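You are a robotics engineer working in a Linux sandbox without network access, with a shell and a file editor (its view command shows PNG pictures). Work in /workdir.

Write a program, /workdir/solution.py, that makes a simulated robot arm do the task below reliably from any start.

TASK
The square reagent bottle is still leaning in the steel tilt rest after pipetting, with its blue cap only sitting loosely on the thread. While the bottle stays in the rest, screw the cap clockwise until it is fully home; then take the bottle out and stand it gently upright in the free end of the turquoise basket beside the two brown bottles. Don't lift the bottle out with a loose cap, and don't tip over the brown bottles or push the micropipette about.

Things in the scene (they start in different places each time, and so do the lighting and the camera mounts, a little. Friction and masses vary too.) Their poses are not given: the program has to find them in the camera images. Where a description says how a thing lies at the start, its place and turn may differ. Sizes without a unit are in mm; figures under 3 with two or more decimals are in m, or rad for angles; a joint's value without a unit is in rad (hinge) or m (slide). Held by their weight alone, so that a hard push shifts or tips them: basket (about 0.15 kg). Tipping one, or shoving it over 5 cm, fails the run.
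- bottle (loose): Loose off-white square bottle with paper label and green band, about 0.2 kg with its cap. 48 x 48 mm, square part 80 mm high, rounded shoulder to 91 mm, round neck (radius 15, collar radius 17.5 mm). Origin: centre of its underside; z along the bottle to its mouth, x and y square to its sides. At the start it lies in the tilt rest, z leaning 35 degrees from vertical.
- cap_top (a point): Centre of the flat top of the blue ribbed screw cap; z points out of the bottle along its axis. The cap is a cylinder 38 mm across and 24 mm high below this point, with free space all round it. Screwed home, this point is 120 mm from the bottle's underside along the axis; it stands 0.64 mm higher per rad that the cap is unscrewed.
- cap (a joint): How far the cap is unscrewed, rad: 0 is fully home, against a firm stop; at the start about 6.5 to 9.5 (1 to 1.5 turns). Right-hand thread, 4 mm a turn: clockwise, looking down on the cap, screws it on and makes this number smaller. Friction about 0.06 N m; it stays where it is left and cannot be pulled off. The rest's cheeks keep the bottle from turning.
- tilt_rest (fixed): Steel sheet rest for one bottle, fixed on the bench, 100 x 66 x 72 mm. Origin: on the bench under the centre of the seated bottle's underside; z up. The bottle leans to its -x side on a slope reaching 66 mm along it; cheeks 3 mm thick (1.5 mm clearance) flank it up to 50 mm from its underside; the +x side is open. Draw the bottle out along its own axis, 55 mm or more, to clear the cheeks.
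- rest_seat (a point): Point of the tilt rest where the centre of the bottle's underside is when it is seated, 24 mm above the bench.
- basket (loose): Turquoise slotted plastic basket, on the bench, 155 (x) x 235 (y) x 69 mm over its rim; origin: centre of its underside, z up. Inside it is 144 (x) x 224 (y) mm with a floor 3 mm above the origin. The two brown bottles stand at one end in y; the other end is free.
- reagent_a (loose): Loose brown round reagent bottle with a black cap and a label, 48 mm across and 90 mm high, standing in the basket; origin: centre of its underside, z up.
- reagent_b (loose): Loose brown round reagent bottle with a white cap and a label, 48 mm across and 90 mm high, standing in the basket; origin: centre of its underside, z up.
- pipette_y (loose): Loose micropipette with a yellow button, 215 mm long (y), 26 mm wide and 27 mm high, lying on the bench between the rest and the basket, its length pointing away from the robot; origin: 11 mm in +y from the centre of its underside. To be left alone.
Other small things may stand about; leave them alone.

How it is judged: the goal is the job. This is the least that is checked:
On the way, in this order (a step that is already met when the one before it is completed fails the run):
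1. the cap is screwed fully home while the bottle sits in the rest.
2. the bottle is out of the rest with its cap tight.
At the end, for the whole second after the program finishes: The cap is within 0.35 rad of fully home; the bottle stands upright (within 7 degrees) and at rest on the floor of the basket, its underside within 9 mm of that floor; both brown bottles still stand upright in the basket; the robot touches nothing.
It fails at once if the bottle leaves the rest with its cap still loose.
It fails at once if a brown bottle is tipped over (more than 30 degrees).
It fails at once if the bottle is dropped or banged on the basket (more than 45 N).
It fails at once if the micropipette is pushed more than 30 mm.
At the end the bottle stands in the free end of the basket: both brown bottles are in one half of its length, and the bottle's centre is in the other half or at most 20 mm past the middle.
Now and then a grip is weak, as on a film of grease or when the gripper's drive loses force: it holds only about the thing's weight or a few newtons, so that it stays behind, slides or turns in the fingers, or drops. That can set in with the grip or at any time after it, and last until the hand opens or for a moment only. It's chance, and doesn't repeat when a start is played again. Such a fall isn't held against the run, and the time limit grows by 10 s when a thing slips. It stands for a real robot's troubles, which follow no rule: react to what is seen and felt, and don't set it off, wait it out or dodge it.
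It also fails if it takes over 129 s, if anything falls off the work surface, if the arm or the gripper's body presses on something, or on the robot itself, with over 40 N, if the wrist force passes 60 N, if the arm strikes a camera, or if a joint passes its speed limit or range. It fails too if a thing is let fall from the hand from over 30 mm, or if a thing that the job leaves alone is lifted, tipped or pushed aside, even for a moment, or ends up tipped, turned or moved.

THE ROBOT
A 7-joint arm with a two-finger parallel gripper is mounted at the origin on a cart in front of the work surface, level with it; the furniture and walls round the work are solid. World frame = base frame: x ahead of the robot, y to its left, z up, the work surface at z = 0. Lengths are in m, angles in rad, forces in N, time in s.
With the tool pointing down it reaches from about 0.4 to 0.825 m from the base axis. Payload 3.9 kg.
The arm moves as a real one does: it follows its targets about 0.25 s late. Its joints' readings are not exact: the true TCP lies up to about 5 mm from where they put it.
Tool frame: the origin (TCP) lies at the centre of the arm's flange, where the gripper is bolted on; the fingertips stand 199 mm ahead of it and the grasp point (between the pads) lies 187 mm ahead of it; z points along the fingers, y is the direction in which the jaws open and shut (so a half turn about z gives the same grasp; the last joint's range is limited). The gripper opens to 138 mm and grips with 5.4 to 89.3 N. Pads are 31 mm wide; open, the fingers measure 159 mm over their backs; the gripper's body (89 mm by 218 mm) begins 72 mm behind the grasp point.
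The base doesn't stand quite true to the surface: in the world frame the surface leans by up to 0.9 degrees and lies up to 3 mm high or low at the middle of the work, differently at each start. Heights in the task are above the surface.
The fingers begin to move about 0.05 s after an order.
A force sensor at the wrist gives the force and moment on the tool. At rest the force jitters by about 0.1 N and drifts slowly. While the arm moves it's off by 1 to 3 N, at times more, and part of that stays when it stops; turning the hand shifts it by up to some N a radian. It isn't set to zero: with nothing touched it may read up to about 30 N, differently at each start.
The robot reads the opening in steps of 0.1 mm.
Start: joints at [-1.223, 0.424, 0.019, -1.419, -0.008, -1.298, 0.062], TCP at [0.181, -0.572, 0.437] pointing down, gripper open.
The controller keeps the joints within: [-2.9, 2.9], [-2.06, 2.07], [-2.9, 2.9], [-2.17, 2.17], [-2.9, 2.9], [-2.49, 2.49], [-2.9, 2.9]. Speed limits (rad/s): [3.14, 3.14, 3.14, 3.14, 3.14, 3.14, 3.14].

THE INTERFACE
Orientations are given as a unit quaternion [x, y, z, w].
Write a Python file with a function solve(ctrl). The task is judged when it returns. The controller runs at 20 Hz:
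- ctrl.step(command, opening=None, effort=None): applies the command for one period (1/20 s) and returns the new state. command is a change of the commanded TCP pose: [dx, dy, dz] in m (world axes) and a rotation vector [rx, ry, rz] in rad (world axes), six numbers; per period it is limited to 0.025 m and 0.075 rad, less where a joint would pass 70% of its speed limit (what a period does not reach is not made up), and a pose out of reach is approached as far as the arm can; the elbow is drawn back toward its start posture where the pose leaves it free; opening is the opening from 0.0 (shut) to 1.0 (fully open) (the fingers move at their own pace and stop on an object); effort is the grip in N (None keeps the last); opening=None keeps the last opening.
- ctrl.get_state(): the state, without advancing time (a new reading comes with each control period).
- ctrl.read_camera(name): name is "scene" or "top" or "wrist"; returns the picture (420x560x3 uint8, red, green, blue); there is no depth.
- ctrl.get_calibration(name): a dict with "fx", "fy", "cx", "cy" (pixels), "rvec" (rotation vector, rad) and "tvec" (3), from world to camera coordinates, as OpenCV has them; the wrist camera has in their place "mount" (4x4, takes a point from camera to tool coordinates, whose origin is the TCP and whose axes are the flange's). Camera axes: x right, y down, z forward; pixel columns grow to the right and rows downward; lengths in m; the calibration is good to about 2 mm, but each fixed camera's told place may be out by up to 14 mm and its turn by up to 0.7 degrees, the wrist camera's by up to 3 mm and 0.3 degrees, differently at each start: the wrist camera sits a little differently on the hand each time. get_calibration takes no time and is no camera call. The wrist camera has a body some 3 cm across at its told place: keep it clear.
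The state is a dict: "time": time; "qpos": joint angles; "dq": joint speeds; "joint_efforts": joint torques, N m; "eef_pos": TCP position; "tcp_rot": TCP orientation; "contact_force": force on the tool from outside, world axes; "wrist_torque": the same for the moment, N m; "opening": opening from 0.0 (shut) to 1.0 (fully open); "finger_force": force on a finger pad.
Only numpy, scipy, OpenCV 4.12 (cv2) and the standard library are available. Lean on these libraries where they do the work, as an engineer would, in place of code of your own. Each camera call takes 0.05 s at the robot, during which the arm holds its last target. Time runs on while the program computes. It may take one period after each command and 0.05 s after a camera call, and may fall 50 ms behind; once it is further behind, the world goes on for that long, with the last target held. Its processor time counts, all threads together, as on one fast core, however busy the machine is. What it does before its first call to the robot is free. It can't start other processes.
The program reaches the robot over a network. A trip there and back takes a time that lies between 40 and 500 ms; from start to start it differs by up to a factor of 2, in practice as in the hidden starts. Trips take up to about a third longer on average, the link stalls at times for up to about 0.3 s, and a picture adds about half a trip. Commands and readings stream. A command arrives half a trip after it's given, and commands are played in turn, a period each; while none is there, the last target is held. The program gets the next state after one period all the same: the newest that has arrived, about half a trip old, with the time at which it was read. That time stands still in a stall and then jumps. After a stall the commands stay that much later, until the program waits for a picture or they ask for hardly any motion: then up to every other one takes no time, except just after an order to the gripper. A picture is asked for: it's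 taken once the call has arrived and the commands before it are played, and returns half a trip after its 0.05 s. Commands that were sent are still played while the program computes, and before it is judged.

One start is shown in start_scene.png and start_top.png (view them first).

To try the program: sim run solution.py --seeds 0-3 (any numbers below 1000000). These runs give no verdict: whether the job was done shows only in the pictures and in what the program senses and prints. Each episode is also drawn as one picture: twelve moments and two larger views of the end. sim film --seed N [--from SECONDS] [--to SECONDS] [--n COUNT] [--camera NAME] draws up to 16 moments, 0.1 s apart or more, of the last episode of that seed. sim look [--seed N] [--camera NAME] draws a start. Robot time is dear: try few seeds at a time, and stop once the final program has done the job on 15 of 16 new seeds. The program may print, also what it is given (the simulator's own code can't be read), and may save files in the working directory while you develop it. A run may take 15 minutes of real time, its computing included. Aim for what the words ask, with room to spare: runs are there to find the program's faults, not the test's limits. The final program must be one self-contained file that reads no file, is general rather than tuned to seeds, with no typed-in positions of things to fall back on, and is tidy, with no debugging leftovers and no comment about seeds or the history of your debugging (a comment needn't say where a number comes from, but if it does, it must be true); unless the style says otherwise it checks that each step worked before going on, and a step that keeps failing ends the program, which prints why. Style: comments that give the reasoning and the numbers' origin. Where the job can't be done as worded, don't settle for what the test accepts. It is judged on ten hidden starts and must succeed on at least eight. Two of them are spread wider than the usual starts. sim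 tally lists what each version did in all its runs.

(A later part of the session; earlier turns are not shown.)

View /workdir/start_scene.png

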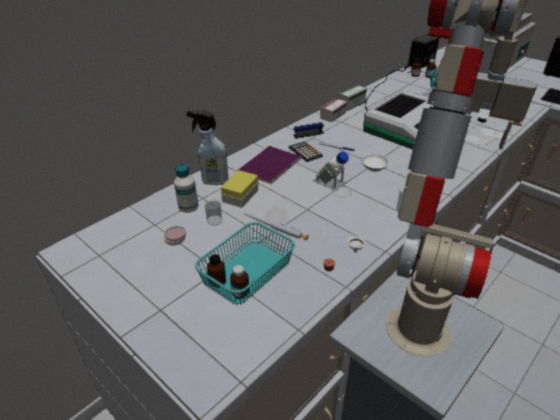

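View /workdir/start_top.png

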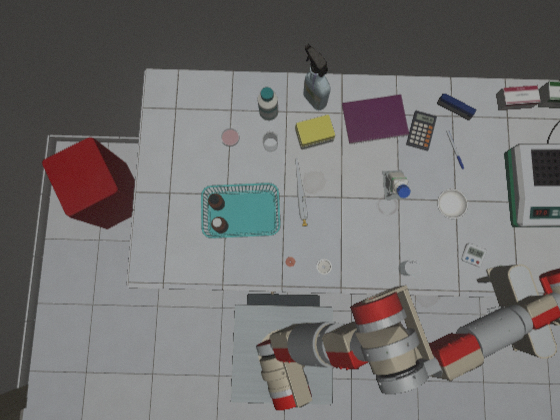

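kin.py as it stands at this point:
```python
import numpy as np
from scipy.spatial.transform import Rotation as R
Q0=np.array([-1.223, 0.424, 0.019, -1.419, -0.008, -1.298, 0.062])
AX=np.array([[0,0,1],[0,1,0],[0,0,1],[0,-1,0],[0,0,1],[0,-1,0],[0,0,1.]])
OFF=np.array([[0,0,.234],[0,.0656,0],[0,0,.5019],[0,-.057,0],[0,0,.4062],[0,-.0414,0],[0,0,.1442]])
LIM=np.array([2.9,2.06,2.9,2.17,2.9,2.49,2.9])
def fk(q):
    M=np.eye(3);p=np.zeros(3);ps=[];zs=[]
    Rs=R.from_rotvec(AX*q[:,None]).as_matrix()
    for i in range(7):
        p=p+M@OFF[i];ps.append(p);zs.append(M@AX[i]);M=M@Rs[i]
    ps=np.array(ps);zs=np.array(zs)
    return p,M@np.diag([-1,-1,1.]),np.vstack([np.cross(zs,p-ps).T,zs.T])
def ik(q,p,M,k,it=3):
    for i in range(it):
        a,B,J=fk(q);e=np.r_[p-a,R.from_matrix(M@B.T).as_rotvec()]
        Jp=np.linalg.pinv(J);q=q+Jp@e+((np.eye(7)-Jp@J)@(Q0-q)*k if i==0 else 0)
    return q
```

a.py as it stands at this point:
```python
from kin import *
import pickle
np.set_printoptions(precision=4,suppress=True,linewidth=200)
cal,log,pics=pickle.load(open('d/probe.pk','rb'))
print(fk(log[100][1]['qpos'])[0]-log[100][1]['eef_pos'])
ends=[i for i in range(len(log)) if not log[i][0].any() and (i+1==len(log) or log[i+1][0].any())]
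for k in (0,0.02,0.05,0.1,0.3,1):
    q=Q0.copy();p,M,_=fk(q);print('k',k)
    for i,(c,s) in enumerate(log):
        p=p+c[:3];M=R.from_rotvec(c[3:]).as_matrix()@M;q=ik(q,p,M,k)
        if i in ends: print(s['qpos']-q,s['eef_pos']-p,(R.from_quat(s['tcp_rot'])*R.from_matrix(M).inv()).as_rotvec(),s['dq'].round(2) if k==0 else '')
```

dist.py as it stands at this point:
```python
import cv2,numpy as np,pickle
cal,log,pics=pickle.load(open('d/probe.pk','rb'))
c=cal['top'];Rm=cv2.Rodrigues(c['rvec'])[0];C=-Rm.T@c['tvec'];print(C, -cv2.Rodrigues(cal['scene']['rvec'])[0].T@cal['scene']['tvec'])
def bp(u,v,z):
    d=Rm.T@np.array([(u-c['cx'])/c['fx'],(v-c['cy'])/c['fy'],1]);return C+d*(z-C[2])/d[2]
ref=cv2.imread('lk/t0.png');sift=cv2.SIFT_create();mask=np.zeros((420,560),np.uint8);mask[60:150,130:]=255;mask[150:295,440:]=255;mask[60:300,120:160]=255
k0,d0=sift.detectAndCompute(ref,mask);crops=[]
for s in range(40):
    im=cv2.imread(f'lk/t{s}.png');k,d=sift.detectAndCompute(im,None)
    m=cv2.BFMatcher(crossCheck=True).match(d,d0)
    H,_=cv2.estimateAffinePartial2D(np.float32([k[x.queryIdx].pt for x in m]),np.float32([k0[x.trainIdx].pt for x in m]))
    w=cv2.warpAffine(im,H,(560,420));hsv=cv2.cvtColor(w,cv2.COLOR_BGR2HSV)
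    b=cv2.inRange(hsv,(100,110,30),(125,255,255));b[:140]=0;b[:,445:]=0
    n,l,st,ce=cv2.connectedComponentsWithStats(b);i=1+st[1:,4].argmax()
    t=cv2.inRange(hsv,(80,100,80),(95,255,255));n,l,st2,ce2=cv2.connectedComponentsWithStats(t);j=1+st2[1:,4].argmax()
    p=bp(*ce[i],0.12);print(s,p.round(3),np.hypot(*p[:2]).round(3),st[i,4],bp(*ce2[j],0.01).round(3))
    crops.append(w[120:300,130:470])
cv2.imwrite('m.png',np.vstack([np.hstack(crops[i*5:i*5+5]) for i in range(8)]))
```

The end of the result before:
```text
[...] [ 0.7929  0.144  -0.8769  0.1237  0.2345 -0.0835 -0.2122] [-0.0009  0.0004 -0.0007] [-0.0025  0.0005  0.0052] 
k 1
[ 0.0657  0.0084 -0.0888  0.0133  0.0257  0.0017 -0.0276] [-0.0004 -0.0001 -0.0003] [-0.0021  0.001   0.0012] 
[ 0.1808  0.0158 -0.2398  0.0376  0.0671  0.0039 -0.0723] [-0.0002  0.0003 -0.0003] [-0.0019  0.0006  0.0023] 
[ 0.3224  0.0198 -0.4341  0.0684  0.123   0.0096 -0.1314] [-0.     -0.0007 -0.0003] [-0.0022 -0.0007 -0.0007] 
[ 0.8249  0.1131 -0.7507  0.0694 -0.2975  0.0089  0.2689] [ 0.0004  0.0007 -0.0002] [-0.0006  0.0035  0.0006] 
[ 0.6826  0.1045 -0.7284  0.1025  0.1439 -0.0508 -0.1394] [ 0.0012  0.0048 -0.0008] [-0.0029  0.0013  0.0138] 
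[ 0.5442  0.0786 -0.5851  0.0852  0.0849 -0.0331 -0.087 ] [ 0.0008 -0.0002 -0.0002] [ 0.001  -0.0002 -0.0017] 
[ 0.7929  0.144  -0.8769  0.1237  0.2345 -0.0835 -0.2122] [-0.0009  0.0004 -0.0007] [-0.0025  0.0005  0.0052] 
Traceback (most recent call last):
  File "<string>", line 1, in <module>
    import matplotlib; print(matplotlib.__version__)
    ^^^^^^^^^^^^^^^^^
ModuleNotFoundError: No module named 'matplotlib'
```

```bash
cd /workdir; cat > a.py <<'E'
from kin import *
import pickle
from scipy.optimize import least_squares
np.set_printoptions(precision=4,suppress=True,linewidth=200)
cal,log,pics=pickle.load(open('d/probe.pk','rb'))
ends=[i for i in range(len(log)) if not log[i][0].any() and (i+1==len(log) or log[i+1][0].any())]
def sim(w):
    q=Q0.copy();p,M,_=fk(q);out=[]
    for i,(c,s) in enumerate(log):
        p=p+c[:3];M=R.from_rotvec(c[3:]).as_matrix()@M
        for it in range(2):
            a,B,J=fk(q);e=np.r_[p-a,R.from_matrix(M@B.T).as_rotvec()]
            Jp=np.linalg.pinv(J);q=q+Jp@e+((np.eye(7)-Jp@J)@(w*(Q0-q)) if it==0 else 0)
        if i+9 in ends: out.append(log[i+9][1]['qpos']-q)
    return np.array(out)
r=least_squares(lambda w:sim(w).ravel(),np.array([0,.02,.02,.02,.02,.02,0]),x_scale=.01,max_nfev=15)
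print(r.x);print(sim(r.x))
for i in range(ends[0]+1,ends[1]+1): print(log[i][1]['time'],log[i][1]['qpos'])
E
python3 a.py
python3 -c "
import cv2,numpy as np,pickle
cal,log,pics=pickle.load(open('d/probe.pk','rb'))
f=lambda i,x,y:cv2.resize(pics[i][1][y:y+180,x:x+160,::-1],None,fx=4,fy=4,interpolation=cv2.INTER_CUBIC)
cv2.imwrite('m.png',np.hstack([f(4,250,130),f(10,120,130),f(11,320,150)]))"
```

View /workdir/m.png

```text
[-0.0017  0.4297  0.0497 -0.2239 -0.1865 -0.3617 -0.0066]
[[ 0.0003 -0.0003 -0.0005 -0.0014 -0.0022  0.0014 -0.0007]
 [ 0.0008 -0.0003 -0.     -0.0014 -0.002   0.0009 -0.0008]
 [ 0.0002 -0.0001 -0.0009 -0.0011 -0.002   0.0004  0.0007]
 [ 0.0006  0.0017  0.0012  0.0017  0.0001 -0.0037  0.0007]
 [ 0.008  -0.0015  0.0047 -0.0035 -0.0035  0.003  -0.0009]
 [-0.0001  0.0019  0.0003  0.0014  0.0009  0.0006  0.0014]
 [-0.0013 -0.001   0.0016 -0.0028  0.001   0.0009 -0.0076]]
4.675 [-0.7124  0.3439  0.1361 -1.5195 -0.0478 -1.2813  0.0945]
4.7417 [-0.7117  0.344   0.1352 -1.5194 -0.0475 -1.2813  0.0942]
4.7917 [-0.7114  0.3441  0.1348 -1.5193 -0.0474 -1.2813  0.0941]
4.8417 [-0.7112  0.3441  0.1345 -1.5193 -0.0473 -1.2813  0.094 ]
4.8833 [-0.7111  0.3441  0.1344 -1.5192 -0.0472 -1.2813  0.0939]
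4.9417 [-0.711   0.3441  0.1342 -1.5192 -0.0471 -1.2814  0.0939]
4.9917 [-0.7109  0.3441  0.1341 -1.5192 -0.0471 -1.2814  0.0938]
5.0417 [-0.7109  0.3441  0.1341 -1.5192 -0.0471 -1.2813  0.0938]
5.0833 [-0.7108  0.3441  0.134  -1.5192 -0.0471 -1.2814  0.0937]
5.1333 [-0.7102  0.3442  0.134  -1.5192 -0.0471 -1.2814  0.0923]
5.1917 [-0.7088  0.3441  0.1342 -1.5192 -0.0473 -1.2814  0.0885]
5.2333 [-0.705   0.3444  0.1319 -1.5189 -0.047  -1.2812  0.0845]
5.2917 [-0.6943  0.3424  0.1286 -1.5234 -0.0516 -1.2819  0.0828]
5.3417 [-0.6809  0.339   0.1362 -1.5288 -0.0572 -1.2869  0.0734]
5.3833 [-0.668   0.3355  0.1452 -1.5339 -0.0493 -1.2839  0.0658]
5.4417 [-0.6477  0.3308  0.1614 -1.5406 -0.0511 -1.2785  0.0605]
5.4917 [-0.6306  0.327   0.1763 -1.5453 -0.0517 -1.2742  0.05  ]
5.5417 [-0.6071  0.3237  0.1829 -1.5496 -0.055  -1.2701  0.0412]
5.5917 [-0.5896  0.3203  0.1915 -1.5536 -0.0546 -1.2705  0.0309]
5.6333 [-0.5783  0.3184  0.1952 -1.5562 -0.0579 -1.2702  0.0227]
5.6917 [-0.5639  0.3166  0.2008 -1.5589 -0.062  -1.2708  0.0134]
5.7333 [-0.5539  0.3157  0.2058 -1.5601 -0.0637 -1.2714  0.0066]
5.7833 [-0.5413  0.3152  0.2122 -1.561  -0.0657 -1.2717 -0.0016]
5.8417 [-0.5255  0.3152  0.2197 -1.5611 -0.0682 -1.2716 -0.0113]
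5.8917 [-0.5096  0.3152  0.2245 -1.5612 -0.0705 -1.2708 -0.0196]
5.9417 [-0.4937  0.3151  0.2305 -1.5611 -0.0729 -1.2705 -0.028 ]
5.9833 [-0.4803  0.3152  0.2361 -1.5611 -0.0748 -1.2705 -0.0351]
6.0417 [-0.461   0.3152  0.2438 -1.5611 -0.0775 -1.2706 -0.045 ]
6.0917 [-0.4431  0.3153  0.2487 -1.5609 -0.0797 -1.2719 -0.0523]
6.1417 [-0.4255  0.3165  0.254  -1.5593 -0.0816 -1.2762 -0.0578]
6.1833 [-0.4151  0.318   0.258  -1.557  -0.0804 -1.2775 -0.0662]
6.2333 [-0.4096  0.3199  0.2565 -1.5538 -0.0823 -1.2745 -0.0666]
6.2917 [-0.406   0.3222  0.2542 -1.5506 -0.0827 -1.2763 -0.0702]
6.3417 [-0.4014  0.324   0.2508 -1.5487 -0.0826 -1.2773 -0.0726]
6.3917 [-0.3962  0.3255  0.2466 -1.5469 -0.0826 -1.2777 -0.0747]
6.4417 [-0.3921  0.3266  0.2432 -1.5453 -0.0821 -1.2781 -0.0766]
6.4917 [-0.389   0.3277  0.2384 -1.5439 -0.0813 -1.2782 -0.0783]
6.5333 [-0.3867  0.3285  0.2339 -1.5429 -0.0803 -1.2787 -0.0795]
6.5833 [-0.3839  0.3293  0.2291 -1.5419 -0.0786 -1.2789 -0.0809]
```

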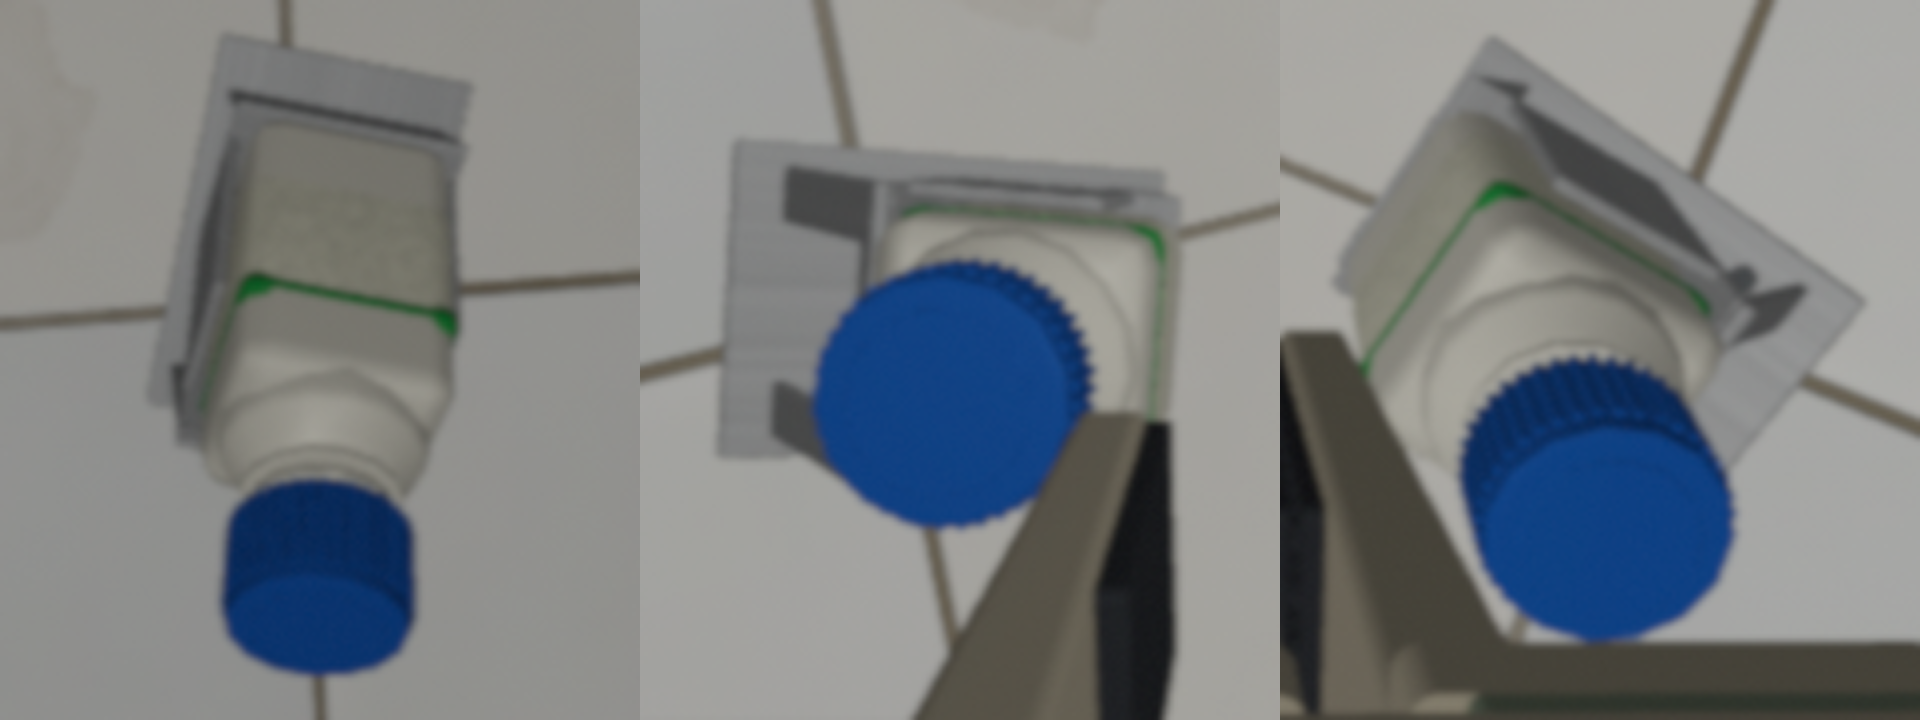

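```bash
cd /workdir; cat >> a.py <<'E'
E
sed -i '/^r=least/,$d' a.py; cat >> a.py <<'E'
for m in ([0,1,1,1,1,1,0],[0,0,1,0,0,0,0],[0,1,1,1,0,0,0],[0,0,1,0,1,0,0],[0,1,1,1,1,1,1]):
    m=np.array(m,float);r=least_squares(lambda w:sim(w*m).ravel(),[.03],x_scale=.01,max_nfev=6);print(m,r.x,np.abs(r.fun).max())
r=least_squares(lambda w:sim(w).ravel(),np.array([0.001,.02,.02,.02,.02,.02,0.001]),x_scale=.01,max_nfev=15,bounds=(0,1))
print(r.x);print(sim(r.x))
E
python3 a.py
python3 -c "
import cv2,numpy as np,pickle
cal,log,pics=pickle.load(open('d/probe.pk','rb'))
f=lambda i,x,y:cv2.resize(pics[i][1][y:y+110,x:x+110,::-1],None,fx=5,fy=5,interpolation=cv2.INTER_CUBIC)
cv2.imwrite('m.png',cv2.convertScaleAbs(np.hstack([f(4,80,220),f(4,440,220),f(11,260,220)]),alpha=1.5))"
```

View /workdir/m.png

```text
[0. 1. 1. 1. 1. 1. 0.] [0.0212] 0.3253240909948714
[0. 0. 1. 0. 0. 0. 0.] [0.019] 0.3740564896227757
[0. 1. 1. 1. 0. 0. 0.] [0.0252] 0.24508182119213662
[0. 0. 1. 0. 1. 0. 0.] [0.0128] 0.4379756638764367
[0. 1. 1. 1. 1. 1. 1.] [0.0145] 0.4488342583937185
[0.     0.1033 0.0247 0.0208 0.     0.0397 0.0073]
[[-0.0059 -0.0012  0.008  -0.0028 -0.005   0.0015  0.0019]
 [ 0.0031  0.     -0.003  -0.0009 -0.0011  0.0009 -0.0017]
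 [ 0.0003 -0.0001 -0.001  -0.001  -0.002   0.0004  0.0006]
 [ 0.0013  0.0018  0.0005  0.0018 -0.     -0.0037  0.0009]
 [ 0.0079 -0.0015  0.0048 -0.0035 -0.0035  0.003  -0.0009]
 [-0.0002  0.0019  0.0005  0.0014  0.0009  0.0006  0.0015]
 [-0.0013 -0.001   0.0016 -0.0028  0.001   0.0009 -0.0076]]
```

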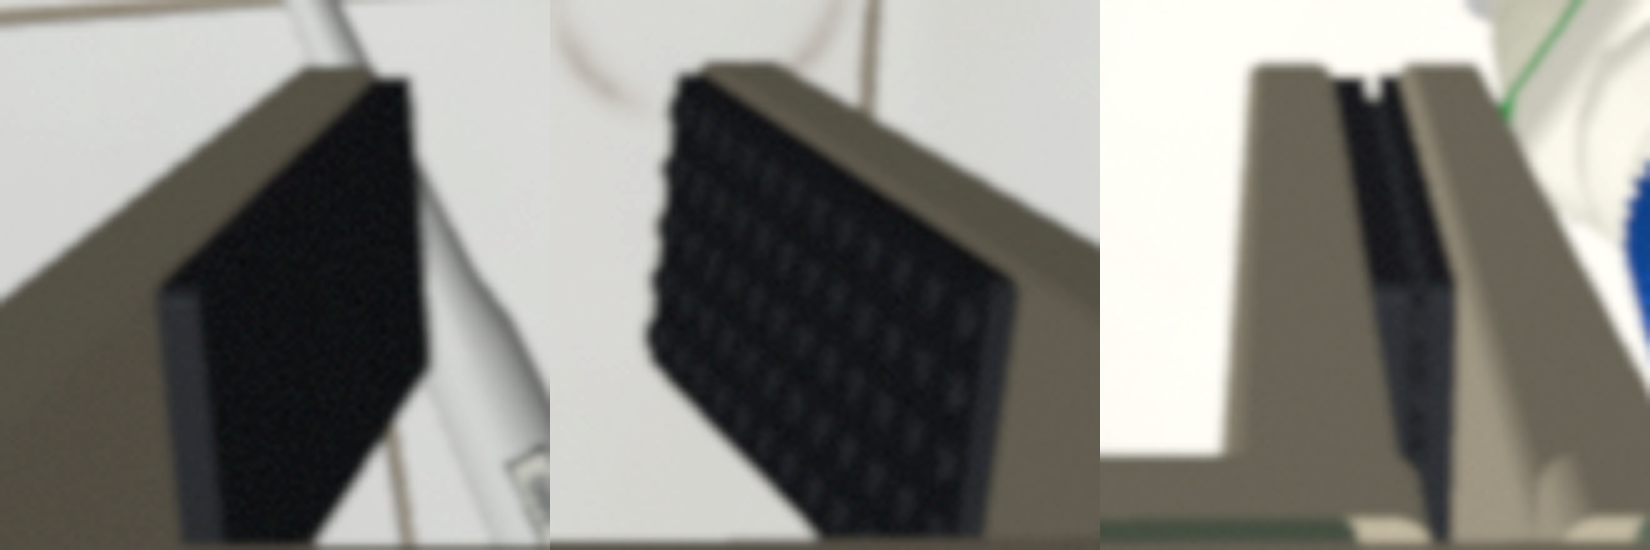

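```bash
cd /workdir; cat > b.py <<'E'
from kin import *
np.set_printoptions(precision=2,suppress=True,linewidth=220)
W=np.array([0,.1,.025,.02,0,.04,.007])
def ik2(q,p,M,n=6):
    for i in range(n):
        a,B,J=fk(q);e=np.r_[p-a,R.from_matrix(M@B.T).as_rotvec()]
        Jp=J.T@np.linalg.inv(J@J.T+1e-5*np.eye(6));d=Jp@e+(np.eye(7)-Jp@J)@(3*W*(Q0-q))*(i<n-2);q=q+d/max(1,np.abs(d).max()/.4)
    return q
def pose(G,a,beta,phi):
    u=np.array([0,0,1.])-a[2]*a;u/=np.linalg.norm(u);u=R.from_rotvec(a*phi).apply(u)
    z=-(np.cos(beta)*a+np.sin(beta)*u);x=np.cos(beta)*u-np.sin(beta)*a
    M=np.c_[x,np.cross(z,x),z];return G-.187*z,M
body=np.array([[x,y,z] for x in(-.045,.045) for y in(-.109,.109) for z in (.03,.115)])
for G,yaw in [((.37,.226),0),((.37,.226),.5),((.35,-.256),-.5),((.46,-.07),0),((.49,-.18),-.2),((.47,.19),-.4),((.56,.15),0.2),((.525,.316),.5),((.36,.15),.4),((.36,.15),-.4)]:
    G=np.r_[G,.117];a=np.array([-np.sin(.611)*np.cos(yaw),-np.sin(.611)*np.sin(yaw),np.cos(.611)])
    print(G,yaw)
    for b in (0,15,25,35,45):
        q0=ik2(Q0,*pose(G,a,np.radians(b),0),25);res={}
        for s in (1,-1):
            q=q0
            for ph in range(0,130,10):
                p,M=pose(G,a,np.radians(b),s*np.radians(ph));q=ik2(q,p,M);res[s*ph]=(q,(body@M.T+p)[:,2].min())
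        ok=[k for k in sorted(res) if (np.abs(res[k][0])<LIM-.05).all() and res[k][1]>.08]
        qs=np.array([res[k][0] for k in ok])
        print('  ',b,(ok[0],ok[-1],len(ok),'q6',qs[:,5].max().round(2),'rate',(np.abs(np.diff(qs,axis=0)).max()/.1745).round(1) if len(ok)>1 else 0,qs[0],qs[-1]) if ok else None)
E
python3 b.py | sed 's/np.float64//g;s/array//g'
python3 - <<'E'
import cv2,numpy as np
for s in range(0,40):
    im=cv2.imread(f'lk/t{s}.png')[...,::-1].astype(np.float32);w=np.median(im[150:280,170:450].reshape(-1,3),0);n=im/w
    bl=n[...,2]-n[...,:2].max(2)
    k,l,st,ce=cv2.connectedComponentsWithStats((bl>.1).astype(np.uint8))
    if s in (0,1,6,13,17,19,20,35,38):print(s,w,[(tuple(ce[i].astype(int).tolist()),int(st[i,4]),np.median(n[l==i],0).round(2).tolist()) for i in range(1,k) if st[i,4]>15])
E
```

```text
[0.37 0.23 0.12] 0
   0 None
   15 None
   25 None
   35 (-10, 80, 10, 'q6', (-0.77), 'rate', (0.8), ([ 0.34,  0.2 ,  0.25, -2.11,  0.04, -0.77,  0.71]), ([ 1.  ,  0.46,  0.11, -2.1 , -0.77, -1.16,  0.43]))
   45 (-30, 70, 11, 'q6', (-0.85), 'rate', (1.0), ([ 0.27,  0.26,  0.08, -2.07,  0.48, -0.85,  0.42]), ([ 0.95,  0.55,  0.11, -1.93, -0.61, -1.32,  0.42]))
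[0.37 0.23 0.12] 0.5
   0 None
   15 None
   25 None
   35 (-50, 20, 8, 'q6', (-0.83), 'rate', (0.9), ([ 0.23,  0.26,  0.01, -2.1 ,  0.68, -0.84, -0.01]), ([ 0.55,  0.24,  0.26, -2.12, -0.34, -0.86,  0.25]))
   45 (-70, 50, 13, 'q6', (-1.03), 'rate', (0.9), ([ 0.06,  0.4 , -0.03, -2.09,  0.93, -1.05, -0.12]), ([ 0.87,  0.38,  0.15, -2.09, -0.66, -1.07,  0.27]))
[ 0.35 -0.26  0.12] -0.5
   0 None
   15 None
   25 None
   35 (-70, 20, 10, 'q6', (-0.79), 'rate', (0.8), ([-0.94,  0.37, -0.17, -2.08,  0.91, -1.  , -0.19]), ([-0.37,  0.26, -0.05, -2.1 , -0.26, -0.79, -0.01]))
   45 (-70, 40, 12, 'q6', (-0.96), 'rate', (0.8), ([-1.06,  0.46, -0.07, -1.99,  0.84, -1.16, -0.17]), ([-0.22,  0.35, -0.01, -2.08, -0.55, -0.96,  0.09]))
[ 0.46 -0.07  0.12] 0
   0 None
   15 None
   25 (-70, 0, 8, 'q6', (-0.64), 'rate', (0.9), ([-0.37,  0.31, -0.17, -2.11,  0.95, -0.81, -0.15]), ([-0.17,  0.21,  0.09, -2.12, -0.01, -0.64, -0.08]))
   35 (-90, 30, 13, 'q6', (-0.79), 'rate', (0.8), ([-0.58,  0.43, -0.13, -2.11,  1.13, -1.03, -0.16]), ([ 0.09,  0.29,  0.03, -2.09, -0.44, -0.79,  0.01]))
   45 (-70, 50, 13, 'q6', (-0.95), 'rate', (0.8), ([-0.59,  0.49, -0.  , -1.92,  0.81, -1.16, -0.11]), ([ 0.26,  0.38,  0.04, -2.1 , -0.72, -0.95,  0.12]))
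[ 0.49 -0.18  0.12] -0.2
   0 None
   15 (-80, 0, 9, 'q6', (-0.43), 'rate', (0.8), ([-0.42,  0.32, -0.23, -2.1 ,  1.12, -0.6 , -0.03]), ([-0.35,  0.25,  0.04, -2.12,  0.06, -0.43, -0.16]))
   25 (-100, 40, 15, 'q6', (-0.55), 'rate', (0.9), ([-0.63,  0.41, -0.2 , -2.11,  1.32, -0.84, -0.04]), ([-0.07,  0.3 , -0.05, -2.12, -0.56, -0.55, -0.08]))
   35 (-90, 50, 15, 'q6', (-0.76), 'rate', (0.9), ([-0.76,  0.48, -0.07, -1.99,  1.12, -1.01, -0.06]), ([-0.01,  0.37, -0.  , -2.07, -0.74, -0.76,  0.02]))
   45 (-70, 60, 14, 'q6', (-0.95), 'rate', (0.9), ([-0.79,  0.55,  0.05, -1.79,  0.79, -1.17, -0.02]), ([ 0.07,  0.46,  0.03, -2.04, -0.89, -0.95,  0.11]))
[0.47 0.19 0.12] -0.4
   0 None
   15 (30, 90, 7, 'q6', (-0.86), 'rate', (0.8), ([ 0.32,  0.31,  0.46, -2.12, -0.74, -0.86,  1.2 ]), ([ 0.63,  0.41,  0.25, -2.11, -0.95, -1.  ,  0.46]))
   25 (-20, 120, 15, 'q6', (-0.57), 'rate', (0.6), ([ 0.35,  0.24,  0.16, -2.11, -0.19, -0.57,  1.36]), ([ 0.84,  0.54,  0.12, -2.09, -1.05, -1.16,  0.16]))
   35 (-40, 90, 14, 'q6', (-0.5), 'rate', (1.0), ([ 0.31,  0.25, -0.01, -2.1 ,  0.46, -0.5 ,  0.91]), ([ 0.78,  0.64,  0.1 , -1.81, -0.74, -1.34,  0.33]))
   45 (-50, 70, 13, 'q6', (-0.62), 'rate', (1.4), ([ 0.15,  0.29, -0.04, -2.11,  0.93, -0.62,  0.46]), ([ 0.68,  0.71,  0.1 , -1.6 , -0.53, -1.51,  0.42]))
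[0.56 0.15 0.12] 0.2
   0 None
   15 (-100, 40, 15, 'q6', (-0.36), 'rate', (1.2), ([ 0.15,  0.34, -0.1 , -2.12,  1.42, -0.37,  0.25]), ([ 0.31,  0.33,  0.17, -2.11, -0.76, -0.47,  0.26]))
   25 (-100, 70, 18, 'q6', (-0.62), 'rate', (1.1), ([ 0.03,  0.4 , -0.12, -2.1 ,  1.48, -0.64,  0.07]), ([ 0.5 ,  0.4 ,  0.11, -2.09, -1.06, -0.69,  0.16]))
   35 (-90, 80, 18, 'q6', (-0.83), 'rate', (1.1), ([-0.12,  0.48, -0.03, -1.99,  1.27, -0.83,  0.04]), ([ 0.61,  0.49,  0.09, -2.05, -1.14, -0.9 ,  0.17]))
   45 (-70, 70, 15, 'q6', (-1.03), 'rate', (0.9), ([-0.18,  0.56,  0.09, -1.77,  0.88, -1.03,  0.12]), ([ 0.63,  0.59,  0.08, -1.86, -0.92, -1.12,  0.13]))
[0.53 0.32 0.12] 0.5
   0 None
   15 (-120, 60, 19, 'q6', (-0.34), 'rate', (1.3), ([ 0.43,  0.39, -0.11, -2.1 ,  1.73, -0.38,  0.27]), ([ 0.5 ,  0.36,  0.29, -2.11, -1.07, -0.51,  0.2 ]))
   25 (-110, 80, 20, 'q6', (-0.61), 'rate', (1.2), ([ 0.29,  0.45, -0.1 , -2.07,  1.62, -0.64,  0.09]), ([ 0.72,  0.44,  0.17, -2.09, -1.24, -0.7 ,  0.13]))
   35 (-90, 90, 19, 'q6', (-0.82), 'rate', (1.1), ([ 0.15,  0.51,  0.02, -1.91,  1.22, -0.82,  0.11]), ([ 0.86,  0.53,  0.11, -2.07, -1.33, -0.9 ,  0.16]))
   45 (-70, 70, 15, 'q6', (-1.04), 'rate', (0.9), ([ 0.1 ,  0.6 ,  0.13, -1.69,  0.84, -1.04,  0.19]), ([ 0.88,  0.63,  0.1 , -1.78, -0.94, -1.13,  0.08]))
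[0.36 0.15 0.12] 0.4
   0 None
   15 None
   25 None
   35 None
   45 (-60, 30, 10, 'q6', (-1.01), 'rate', (0.8), ([-0.02,  0.35, -0.06, -2.1 ,  0.77, -1.08, -0.16]), ([ 0.6 ,  0.28,  0.16, -2.12, -0.41, -1.01,  0.22]))
[0.36 0.15 0.12] -0.4
   0 None
   15 None
   25 None
   35 (20, 90, 8, 'q6', (-0.97), 'rate', (0.5), ([ 0.46,  0.25,  0.15, -2.09, -0.2 , -0.97,  0.85]), ([ 0.92,  0.5 ,  0.08, -2.08, -0.67, -1.26,  0.47]))
   45 (-10, 70, 9, 'q6', (-0.89), 'rate', (0.8), ([ 0.23,  0.21,  0.09, -2.1 ,  0.24, -0.89,  0.69]), ([ 0.78,  0.55,  0.08, -1.91, -0.46, -1.38,  0.52]))
0 [173. 173. 168.] [((463, 102), 308, [0.15000000596046448, 0.23000000417232513, 0.4300000071525574]), ((467, 160), 40, [0.2199999988079071, 0.33000001311302185, 0.6299999952316284]), ((350, 200), 143, [0.14000000059604645, 0.3400000035762787, 0.7099999785423279])]
1 [164. 171. 160.] [((454, 89), 283, [0.1599999964237213, 0.2199999988079071, 0.4300000071525574]), ((459, 147), 37, [0.23000000417232513, 0.28999999165534973, 0.5600000023841858]), ((188, 236), 152, [0.15000000596046448, 0.3499999940395355, 0.7200000286102295])]
6 [147. 151. 154.] [((458, 99), 249, [0.2199999988079071, 0.28999999165534973, 0.5099999904632568]), ((460, 157), 39, [0.36000001430511475, 0.4099999964237213, 0.6600000262260437]), ((367, 223), 144, [0.3400000035762787, 0.4399999976158142, 0.75])]
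13 [158. 162. 165.] [((461, 87), 242, [0.27000001072883606, 0.3199999928474426, 0.5]), ((466, 147), 40, [0.3400000035762787, 0.4000000059604645, 0.6499999761581421]), ((230, 178), 141, [0.3199999928474426, 0.46000000834465027, 0.7799999713897705])]
17 [145. 150. 154.] [((459, 89), 201, [0.25999999046325684, 0.3199999928474426, 0.4699999988079071]), ((464, 148), 34, [0.3100000023841858, 0.36000001430511475, 0.6100000143051147]), ((381, 172), 137, [0.3100000023841858, 0.41999998688697815, 0.6600000262260437])]
19 [160. 165. 169.] [((452, 98), 271, [0.1599999964237213, 0.23999999463558197, 0.44999998807907104]), ((457, 155), 36, [0.20999999344348907, 0.30000001192092896, 0.6200000047683716]), ((200, 206), 135, [0.3199999928474426, 0.4300000071525574, 0.699999988079071])]
20 [150. 150. 146.] [((452, 96), 210, [0.3100000023841858, 0.3499999940395355, 0.49000000953674316]), ((455, 153), 34, [0.30000001192092896, 0.36000001430511475, 0.6100000143051147]), ((253, 182), 147, [0.1599999964237213, 0.3700000047683716, 0.75])]
35 [158. 164. 169.] [((457, 100), 229, [0.27000001072883606, 0.33000001311302185, 0.5]), ((461, 159), 37, [0.33000001311302185, 0.4000000059604645, 0.6499999761581421]), ((262, 205), 134, [0.38999998569488525, 0.5099999904632568, 0.800000011920929])]
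38 [144. 148. 150.] [((463, 102), 241, [0.27000001072883606, 0.3199999928474426, 0.5199999809265137]), ((467, 161), 39, [0.33000001311302185, 0.3700000047683716, 0.6600000262260437]), ((389, 229), 152, [0.3100000023841858, 0.4699999988079071, 0.8399999737739563])]
```

```bash
cd /workdir; cat > c.py <<'E'
import numpy as np,cv2,pickle
from scipy.spatial.transform import Rotation as R
from scipy.optimize import least_squares
np.set_printoptions(precision=4,suppress=True,linewidth=200)
cal,log,pics=pickle.load(open('d/probe.pk','rb'))
c=cal['wrist']
import kin
ang=np.linspace(0,2*np.pi,48,endpoint=False);DIRS=np.c_[np.cos(ang),np.sin(ang)]
def prep(i,off):
    n,im,s=pics[i];p,M,_=kin.fk(s['qpos']-off)
    Rc=M@c['mount'][:3,:3];C=p+M@c['mount'][:3,3]
    f=im.astype(np.float32);w=np.percentile(f[:320:4,::4].reshape(-1,3),70,axis=0);f/=w
    bl=f[...,2]-f[...,1]
    k,l,st,ce=cv2.connectedComponentsWithStats((bl>.13).astype(np.uint8));j=1+st[1:,4].argmax()
    pts=np.argwhere(l==j)[:,::-1];d=pts@DIRS.T;e=pts[d.argmax(0)];sup=d.max(0)
    o=np.rint(e+4*DIRS).astype(int);ok=f[o[:,1],o[:,0]].min(1)>.62
    g=f[...,1]-np.maximum(f[...,0],f[...,2]);g=np.argwhere(g>.1)[:,::-1];g=g[np.linalg.norm(g-ce[j],axis=1)<130]
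    print(i,ok.sum(),len(g),np.percentile(bl[l==j],[10,50,90]))
    return Rc,C,sup,ok,g
def proj(v,P):
    x=(P-v[1])@v[0];return x[:,:2]/x[:,2:]*c['fx']+[c['cx'],c['cy']]
def res(x,V):
    t=x[:3];M=R.from_euler('ZY',[x[3],-np.radians(35)]).as_matrix();r,h,hb,hw=x[4:8];out=[]
    ring=np.r_[np.c_[r*DIRS,np.zeros(48)],np.c_[r*DIRS,np.zeros(48)-h]]@M.T+t
    sq=np.array([[1,1],[-1,1],[-1,-1],[1,-1]])*hw;sq=np.c_[sq,-hb*np.ones(4)]@M.T+t
    for v in V:
        out.append(((proj(v,ring)@DIRS.T).max(0)-v[2])[v[3]])
        A=proj(v,sq);B=np.roll(A,-1,0)-A;D=v[4][:,None]-A;u=np.clip((D*B).sum(2)/(B*B).sum(1),0,1)
        out.append(np.linalg.norm(D-u[...,None]*B,axis=2).min(1)*.3)
    return np.concatenate(out)
q00=log[0][1]['qpos']-kin.Q0
for off in (0*q00,q00):
    V=[prep(i,off) for i in (4,9,10,11)]
    r=least_squares(res,[.49,-.177,.126,-.2,.019,.024,.06,.024],args=(V,),loss='soft_l1',x_scale=.01);print(r.x,r.cost)
    for v in V:
        r1=least_squares(lambda y:res(np.r_[y,r.x[4:]],[v]),r.x[:4],loss='soft_l1',x_scale=.01);print('  ',r1.x-r.x[:4],r1.cost)
E
python3 c.py
```

```text
4 48 193 [0.2983 0.3532 0.4187]
9 19 0 [0.2134 0.2277 0.2348]
10 33 0 [0.2089 0.2282 0.235 ]
11 20 0 [0.2161 0.2288 0.2351]
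[ 0.5378 -0.1657  0.2383 -0.2104  0.0153  0.      0.0637  0.0235] 4711.903328942413
   [ 0.004   0.0045  0.0151 -0.0147] 221.87357915024518
   [-0.012  -0.0232  0.0723  1.5595] 54.271959504957934
   [-0.0631  0.0239  0.0483 -1.3447] 207.39622645141196
   [-0.025  -0.0787  0.0449  0.0593] 82.62751186163047
4 48 193 [0.2983 0.3532 0.4187]
9 19 0 [0.2134 0.2277 0.2348]
10 33 0 [0.2089 0.2282 0.235 ]
11 20 0 [0.2161 0.2288 0.2351]
[ 0.5394 -0.1733  0.2427 -0.2352  0.0151 -0.      0.0691 -0.0282] 4680.7069067266
   [0.0037 0.0044 0.0145 0.004 ] 213.34701881754017
   [-0.0142 -0.0247  0.0776  0.0078] 82.51061989091295
   [-0.0647  0.0251  0.0485 -1.3233] 204.60758349951544
   [-0.049  -0.0803  0.0644  1.7442] 46.30536600162415
```

```bash
cd /workdir; sed -i 's/bl=f\[...,2\]-f\[...,1\]/bl=f[...,2]-f[...,:2].max(2)/; s/(bl>.13)/(bl>.16)/' c.py; python3 c.py
```

```text
4 48 193 [0.318  0.3532 0.4187]
9 28 170 [0.285  0.3671 0.4378]
10 38 47 [0.3478 0.4279 0.4342]
11 40 152 [0.29   0.423  0.4293]
[ 0.479  -0.1718  0.131  -0.2514  0.0181  0.0212  0.066   0.0228] 64.54781450897264
   [0.0001 0.0011 0.0002 0.0012] 12.606579772409473
   [ 0.0003 -0.     -0.001   0.0023] 10.324684257098411
   [-0.0001 -0.0003  0.0001 -0.0106] 3.925547546355952
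   [ 0.0002 -0.0001 -0.0005 -0.0044] 10.792121032925728
4 48 193 [0.318  0.3532 0.4187]
9 28 170 [0.285  0.3671 0.4378]
10 38 47 [0.3478 0.4279 0.4342]
11 40 152 [0.29   0.423  0.4293]
[ 0.4809 -0.1801  0.1347 -0.2611  0.0182  0.0211  0.0666  0.0228] 64.20542941337541
   [-0.0001  0.001  -0.001  -0.0002] 12.422433303142874
   [ 0.0001 -0.0001 -0.0001  0.003 ] 10.120647318831818
   [-0.0003 -0.0003  0.0006 -0.0155] 3.647593202993045
   [-0.     -0.0001  0.0004  0.0005] 10.935624224649573
```

```bash
cd /workdir; sed -i '/^q00/,$d' c.py; cat >> c.py <<'E'
q00=log[0][1]['qpos']-kin.Q0
Mm=c['mount'][:3,:3]
def adj(V,d): return [(v[0],v[1]+v[0]@Mm.T@d,v[2]+.3,*v[3:]) for v in V]
for off in (0*q00,q00):
    V=[prep(i,off) for i in (4,9,10,11)]
    r=least_squares(lambda x:np.r_[res(x,adj(V,x[8:])),x[8:]/.002],[.49,-.177,.126,-.2,.019,.024,.06,.024,0,0,0],loss='soft_l1',x_scale=.01);print(r.x,r.cost)
x=r.x;V=adj(V,x[8:]);ims=[]
t=x[:3];M=R.from_euler('ZY',[x[3],-np.radians(35)]).as_matrix();rr,h,hb,hw=x[4:8]
ring=np.r_[np.c_[rr*DIRS,np.zeros(48)],np.c_[rr*DIRS,np.zeros(48)-h]]@M.T+t
sq=np.array([[1,1],[-1,1],[-1,-1],[1,-1]])*hw;sq=np.c_[sq,-hb*np.ones(4)]@M.T+t
for v,(i,X,Y) in zip([V[0],V[2],V[3]],[(4,250,130),(10,120,130),(11,320,150)]):
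    im=cv2.resize(pics[i][1][Y:Y+180,X:X+160,::-1],None,fx=4,fy=4,interpolation=cv2.INTER_CUBIC)
    T=lambda P:np.int32((proj(v,P)-[X,Y]+.5)*4)
    for p in T(ring):cv2.circle(im,tuple(p.tolist()),1,(0,0,255),-1)
    cv2.polylines(im,[T(sq)],True,(0,0,255));ims.append(im)
cv2.imwrite('m.png',np.hstack(ims))
E
python3 c.py
```

View /workdir/m.png

```text
4 48 193 [0.318  0.3532 0.4187]
9 28 170 [0.285  0.3671 0.4378]
10 38 47 [0.3478 0.4279 0.4342]
11 40 152 [0.29   0.423  0.4293]
[ 0.477  -0.1716  0.1294 -0.2518  0.0191  0.022   0.0686  0.0237  0.0029 -0.0003 -0.0089] 44.811616480698746
4 48 193 [0.318  0.3532 0.4187]
9 28 170 [0.285  0.3671 0.4378]
10 38 47 [0.3478 0.4279 0.4342]
11 40 152 [0.29   0.423  0.4293]
[ 0.4796 -0.1799  0.1326 -0.2622  0.0191  0.0218  0.0686  0.0238  0.0029 -0.0003 -0.0076] 44.8021066338576
```

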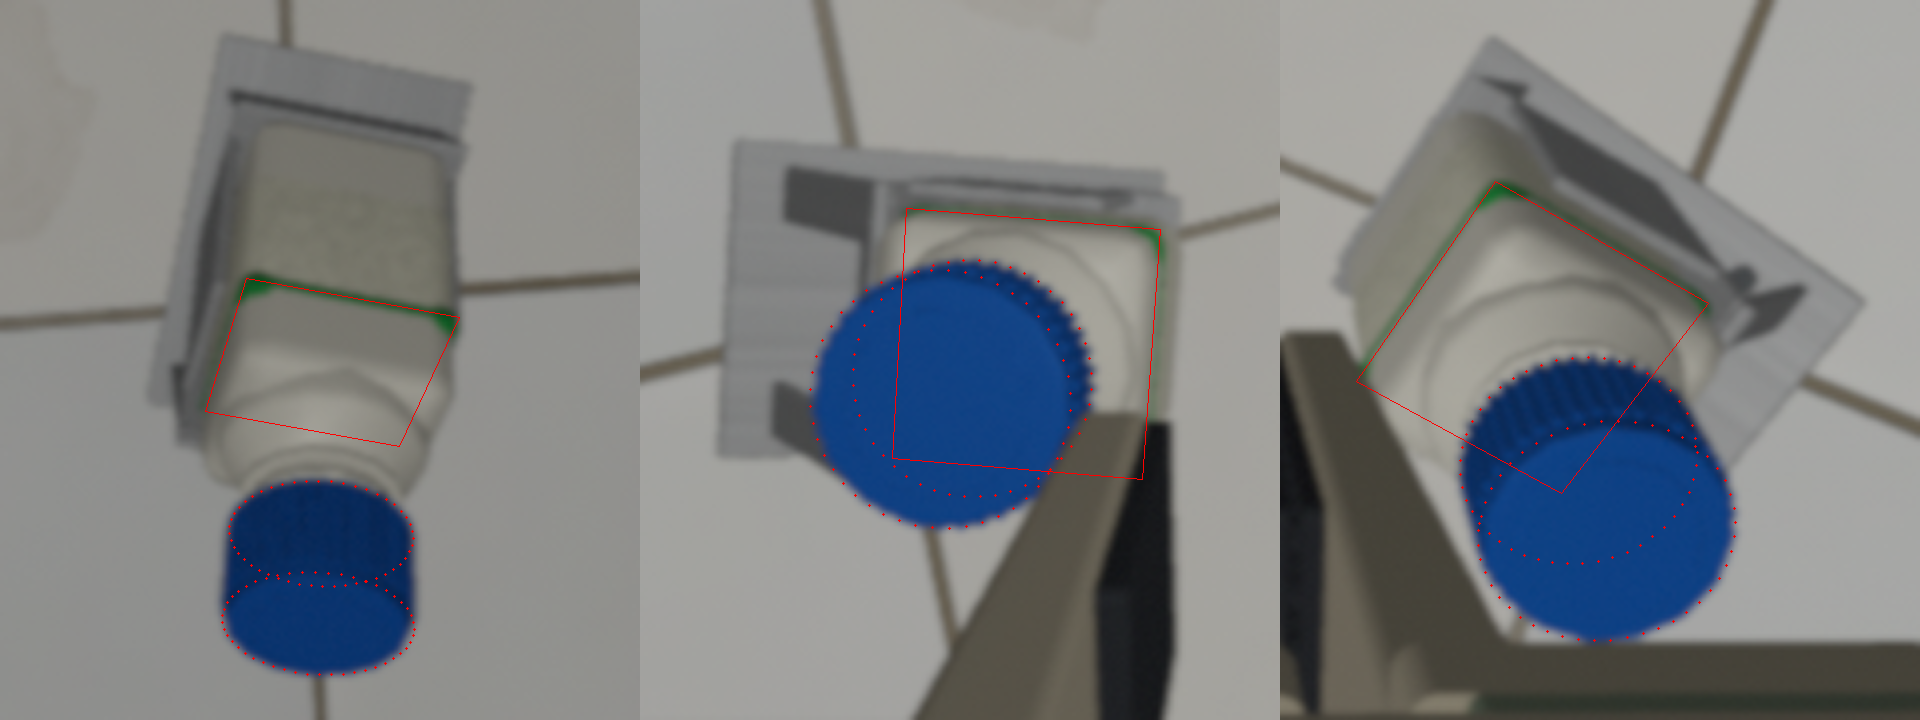

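```bash
cd /workdir; cat > probe2.py <<'E'
import numpy as np, pickle, glob
def solve(ctrl):
    cal={n:ctrl.get_calibration(n) for n in ('scene','top','wrist')}
    w=ctrl.read_camera('wrist');s=ctrl.get_state()
    pickle.dump((cal,w,s),open('d/f%d.pk'%int(cal['wrist']['fx']*1e4),'wb'))
    print(s['time'],np.round(s['qpos'],4),np.round(cal['wrist']['mount'][:3,3],4),round(cal['wrist']['fx'],1),np.round(s['contact_force'],1))
E
sim run probe2.py --seeds 0-19 | grep -v -e drawn -e peaks -e printed
python3 - <<'E'
import cv2,numpy as np,pickle,glob
ims=[pickle.load(open(f,'rb'))[1][200:340,:,::-1] for f in sorted(glob.glob('d/f*.pk'))]
cv2.imwrite('m.png',np.vstack([np.hstack(ims[i*3:i*3+3]) for i in range(6)]))
E
```

View /workdir/m.png

```text
seed 0: ran (1.89 s)
    0.4167 [-1.2193  0.4243  0.026  -1.428  -0.0034 -1.2973  0.0639] [ 0.0684 -0.0115  0.0213] 404.7 [  7.   13.6 -23. ]
seed 1: ran (1.85 s)
    0.3833 [-1.2282  0.4243  0.0258 -1.4279 -0.0036 -1.2943  0.0582] [ 0.0684 -0.0115  0.0213] 404.7 [  1.9 -13.   -6. ]
seed 2: ran (1.72 s)
    0.3 [-1.2186  0.4332  0.0262 -1.4276 -0.0055 -1.2956  0.0648] [ 0.0684 -0.0115  0.0213] 404.7 [ -1.   -5.6 -19.9]
seed 3: ran (1.86 s)
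    0.3833 [-1.2184  0.4243  0.0264 -1.4196 -0.0035 -1.2945  0.0641] [ 0.0684 -0.0115  0.0213] 404.7 [6.5 0.2 0.3]
seed 4: ran (1.8 s)
    0.35 [-1.2281  0.4341  0.0262 -1.4279 -0.0055 -1.2938  0.0658] [ 0.0684 -0.0115  0.0213] 404.7 [-15.5  -1.6  -6.2]
seed 5: ran (1.8 s)
    0.3417 [-1.2187  0.4243  0.0261 -1.428  -0.0033 -1.2998  0.059 ] [ 0.0684 -0.0115  0.0213] 404.7 [  3.1 -16.4  -3.1]
seed 6: ran (1.79 s)
    0.3417 [-1.2283  0.434   0.0258 -1.4278 -0.0038 -1.2944  0.0609] [ 0.0684 -0.0115  0.0213] 404.7 [-6.8 17.7  0.7]
seed 7: ran (1.79 s)
    0.35 [-1.2187  0.4339  0.0263 -1.4195 -0.0034 -1.2948  0.0631] [ 0.0684 -0.0115  0.0213] 404.7 [  4.3 -12.2   1. ]
seed 8: ran (1.67 s)
    0.275 [-1.2281  0.4338  0.0259 -1.428  -0.0036 -1.2951  0.0623] [ 0.0684 -0.0115  0.0213] 404.7 [-0.1  1.8 10.1]
seed 9: ran (1.86 s)
    0.3917 [-1.2282  0.4243  0.0258 -1.4279 -0.0036 -1.2945  0.0593] [ 0.0684 -0.0115  0.0213] 404.7 [ -7.8  -5.1 -10.2]
seed 10: ran (1.67 s)
    0.275 [-1.2281  0.4338  0.0259 -1.4279 -0.0036 -1.2956  0.0655] [ 0.0684 -0.0115  0.0213] 404.7 [ 4.7 24.  13. ]
seed 11: ran (1.72 s)
    0.3 [-1.2187  0.4334  0.026  -1.4275 -0.0053 -1.2943  0.0626] [ 0.0684 -0.0115  0.0213] 404.7 [-10.4   6.1  -7.6]
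seed 12: ran (1.84 s)
    0.375 [-1.2187  0.4243  0.0262 -1.4281 -0.0053 -1.2944  0.0655] [ 0.0684 -0.0115  0.0213] 404.7 [ 5.4 18.  -4.8]
seed 13: ran (1.89 s)
    0.4167 [-1.2281  0.4339  0.0259 -1.4279 -0.0036 -1.2952  0.0607] [ 0.0684 -0.0115  0.0213] 404.7 [-2.8 31.7  8.3]
seed 14: ran (1.67 s)
    0.2667 [-1.2193  0.4342  0.0261 -1.4282 -0.0053 -1.2961  0.0617] [ 0.0684 -0.0115  0.0213] 404.7 [ 9.   6.8 -6.4]
seed 15: ran (1.73 s)
    0.3 [-1.2188  0.4243  0.026  -1.428  -0.0053 -1.3005  0.0599] [ 0.0684 -0.0115  0.0213] 404.7 [-3.2 -2.6  6.1]
seed 16: ran (1.81 s)
    0.35 [-1.2281  0.4243  0.0259 -1.428  -0.0034 -1.2946  0.0581] [ 0.0684 -0.0115  0.0213] 404.7 [ 8.1 -2.   8.8]
seed 17: ran (1.82 s)
    0.3667 [-1.219   0.4243  0.0262 -1.428  -0.0033 -1.2992  0.0608] [ 0.0684 -0.0115  0.0213] 404.7 [18.6  2.3 -6.1]
seed 18: ran (1.89 s)
    0.4083 [-1.2187  0.4243  0.026  -1.428  -0.0059 -1.294   0.0625] [ 0.0684 -0.0115  0.0213] 404.7 [ -8.3 -13.    1. ]
seed 19: ran (1.78 s)
    0.3417 [-1.2191  0.4243  0.0261 -1.428  -0.0032 -1.2958  0.0636] [ 0.0684 -0.0115  0.0213] 404.7 [ -5.5 -14.3  15.3]
20 run
Traceback (most recent call last):
  File "<stdin>", line 3, in <module>
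ValueError: need at least one array to concatenate
```

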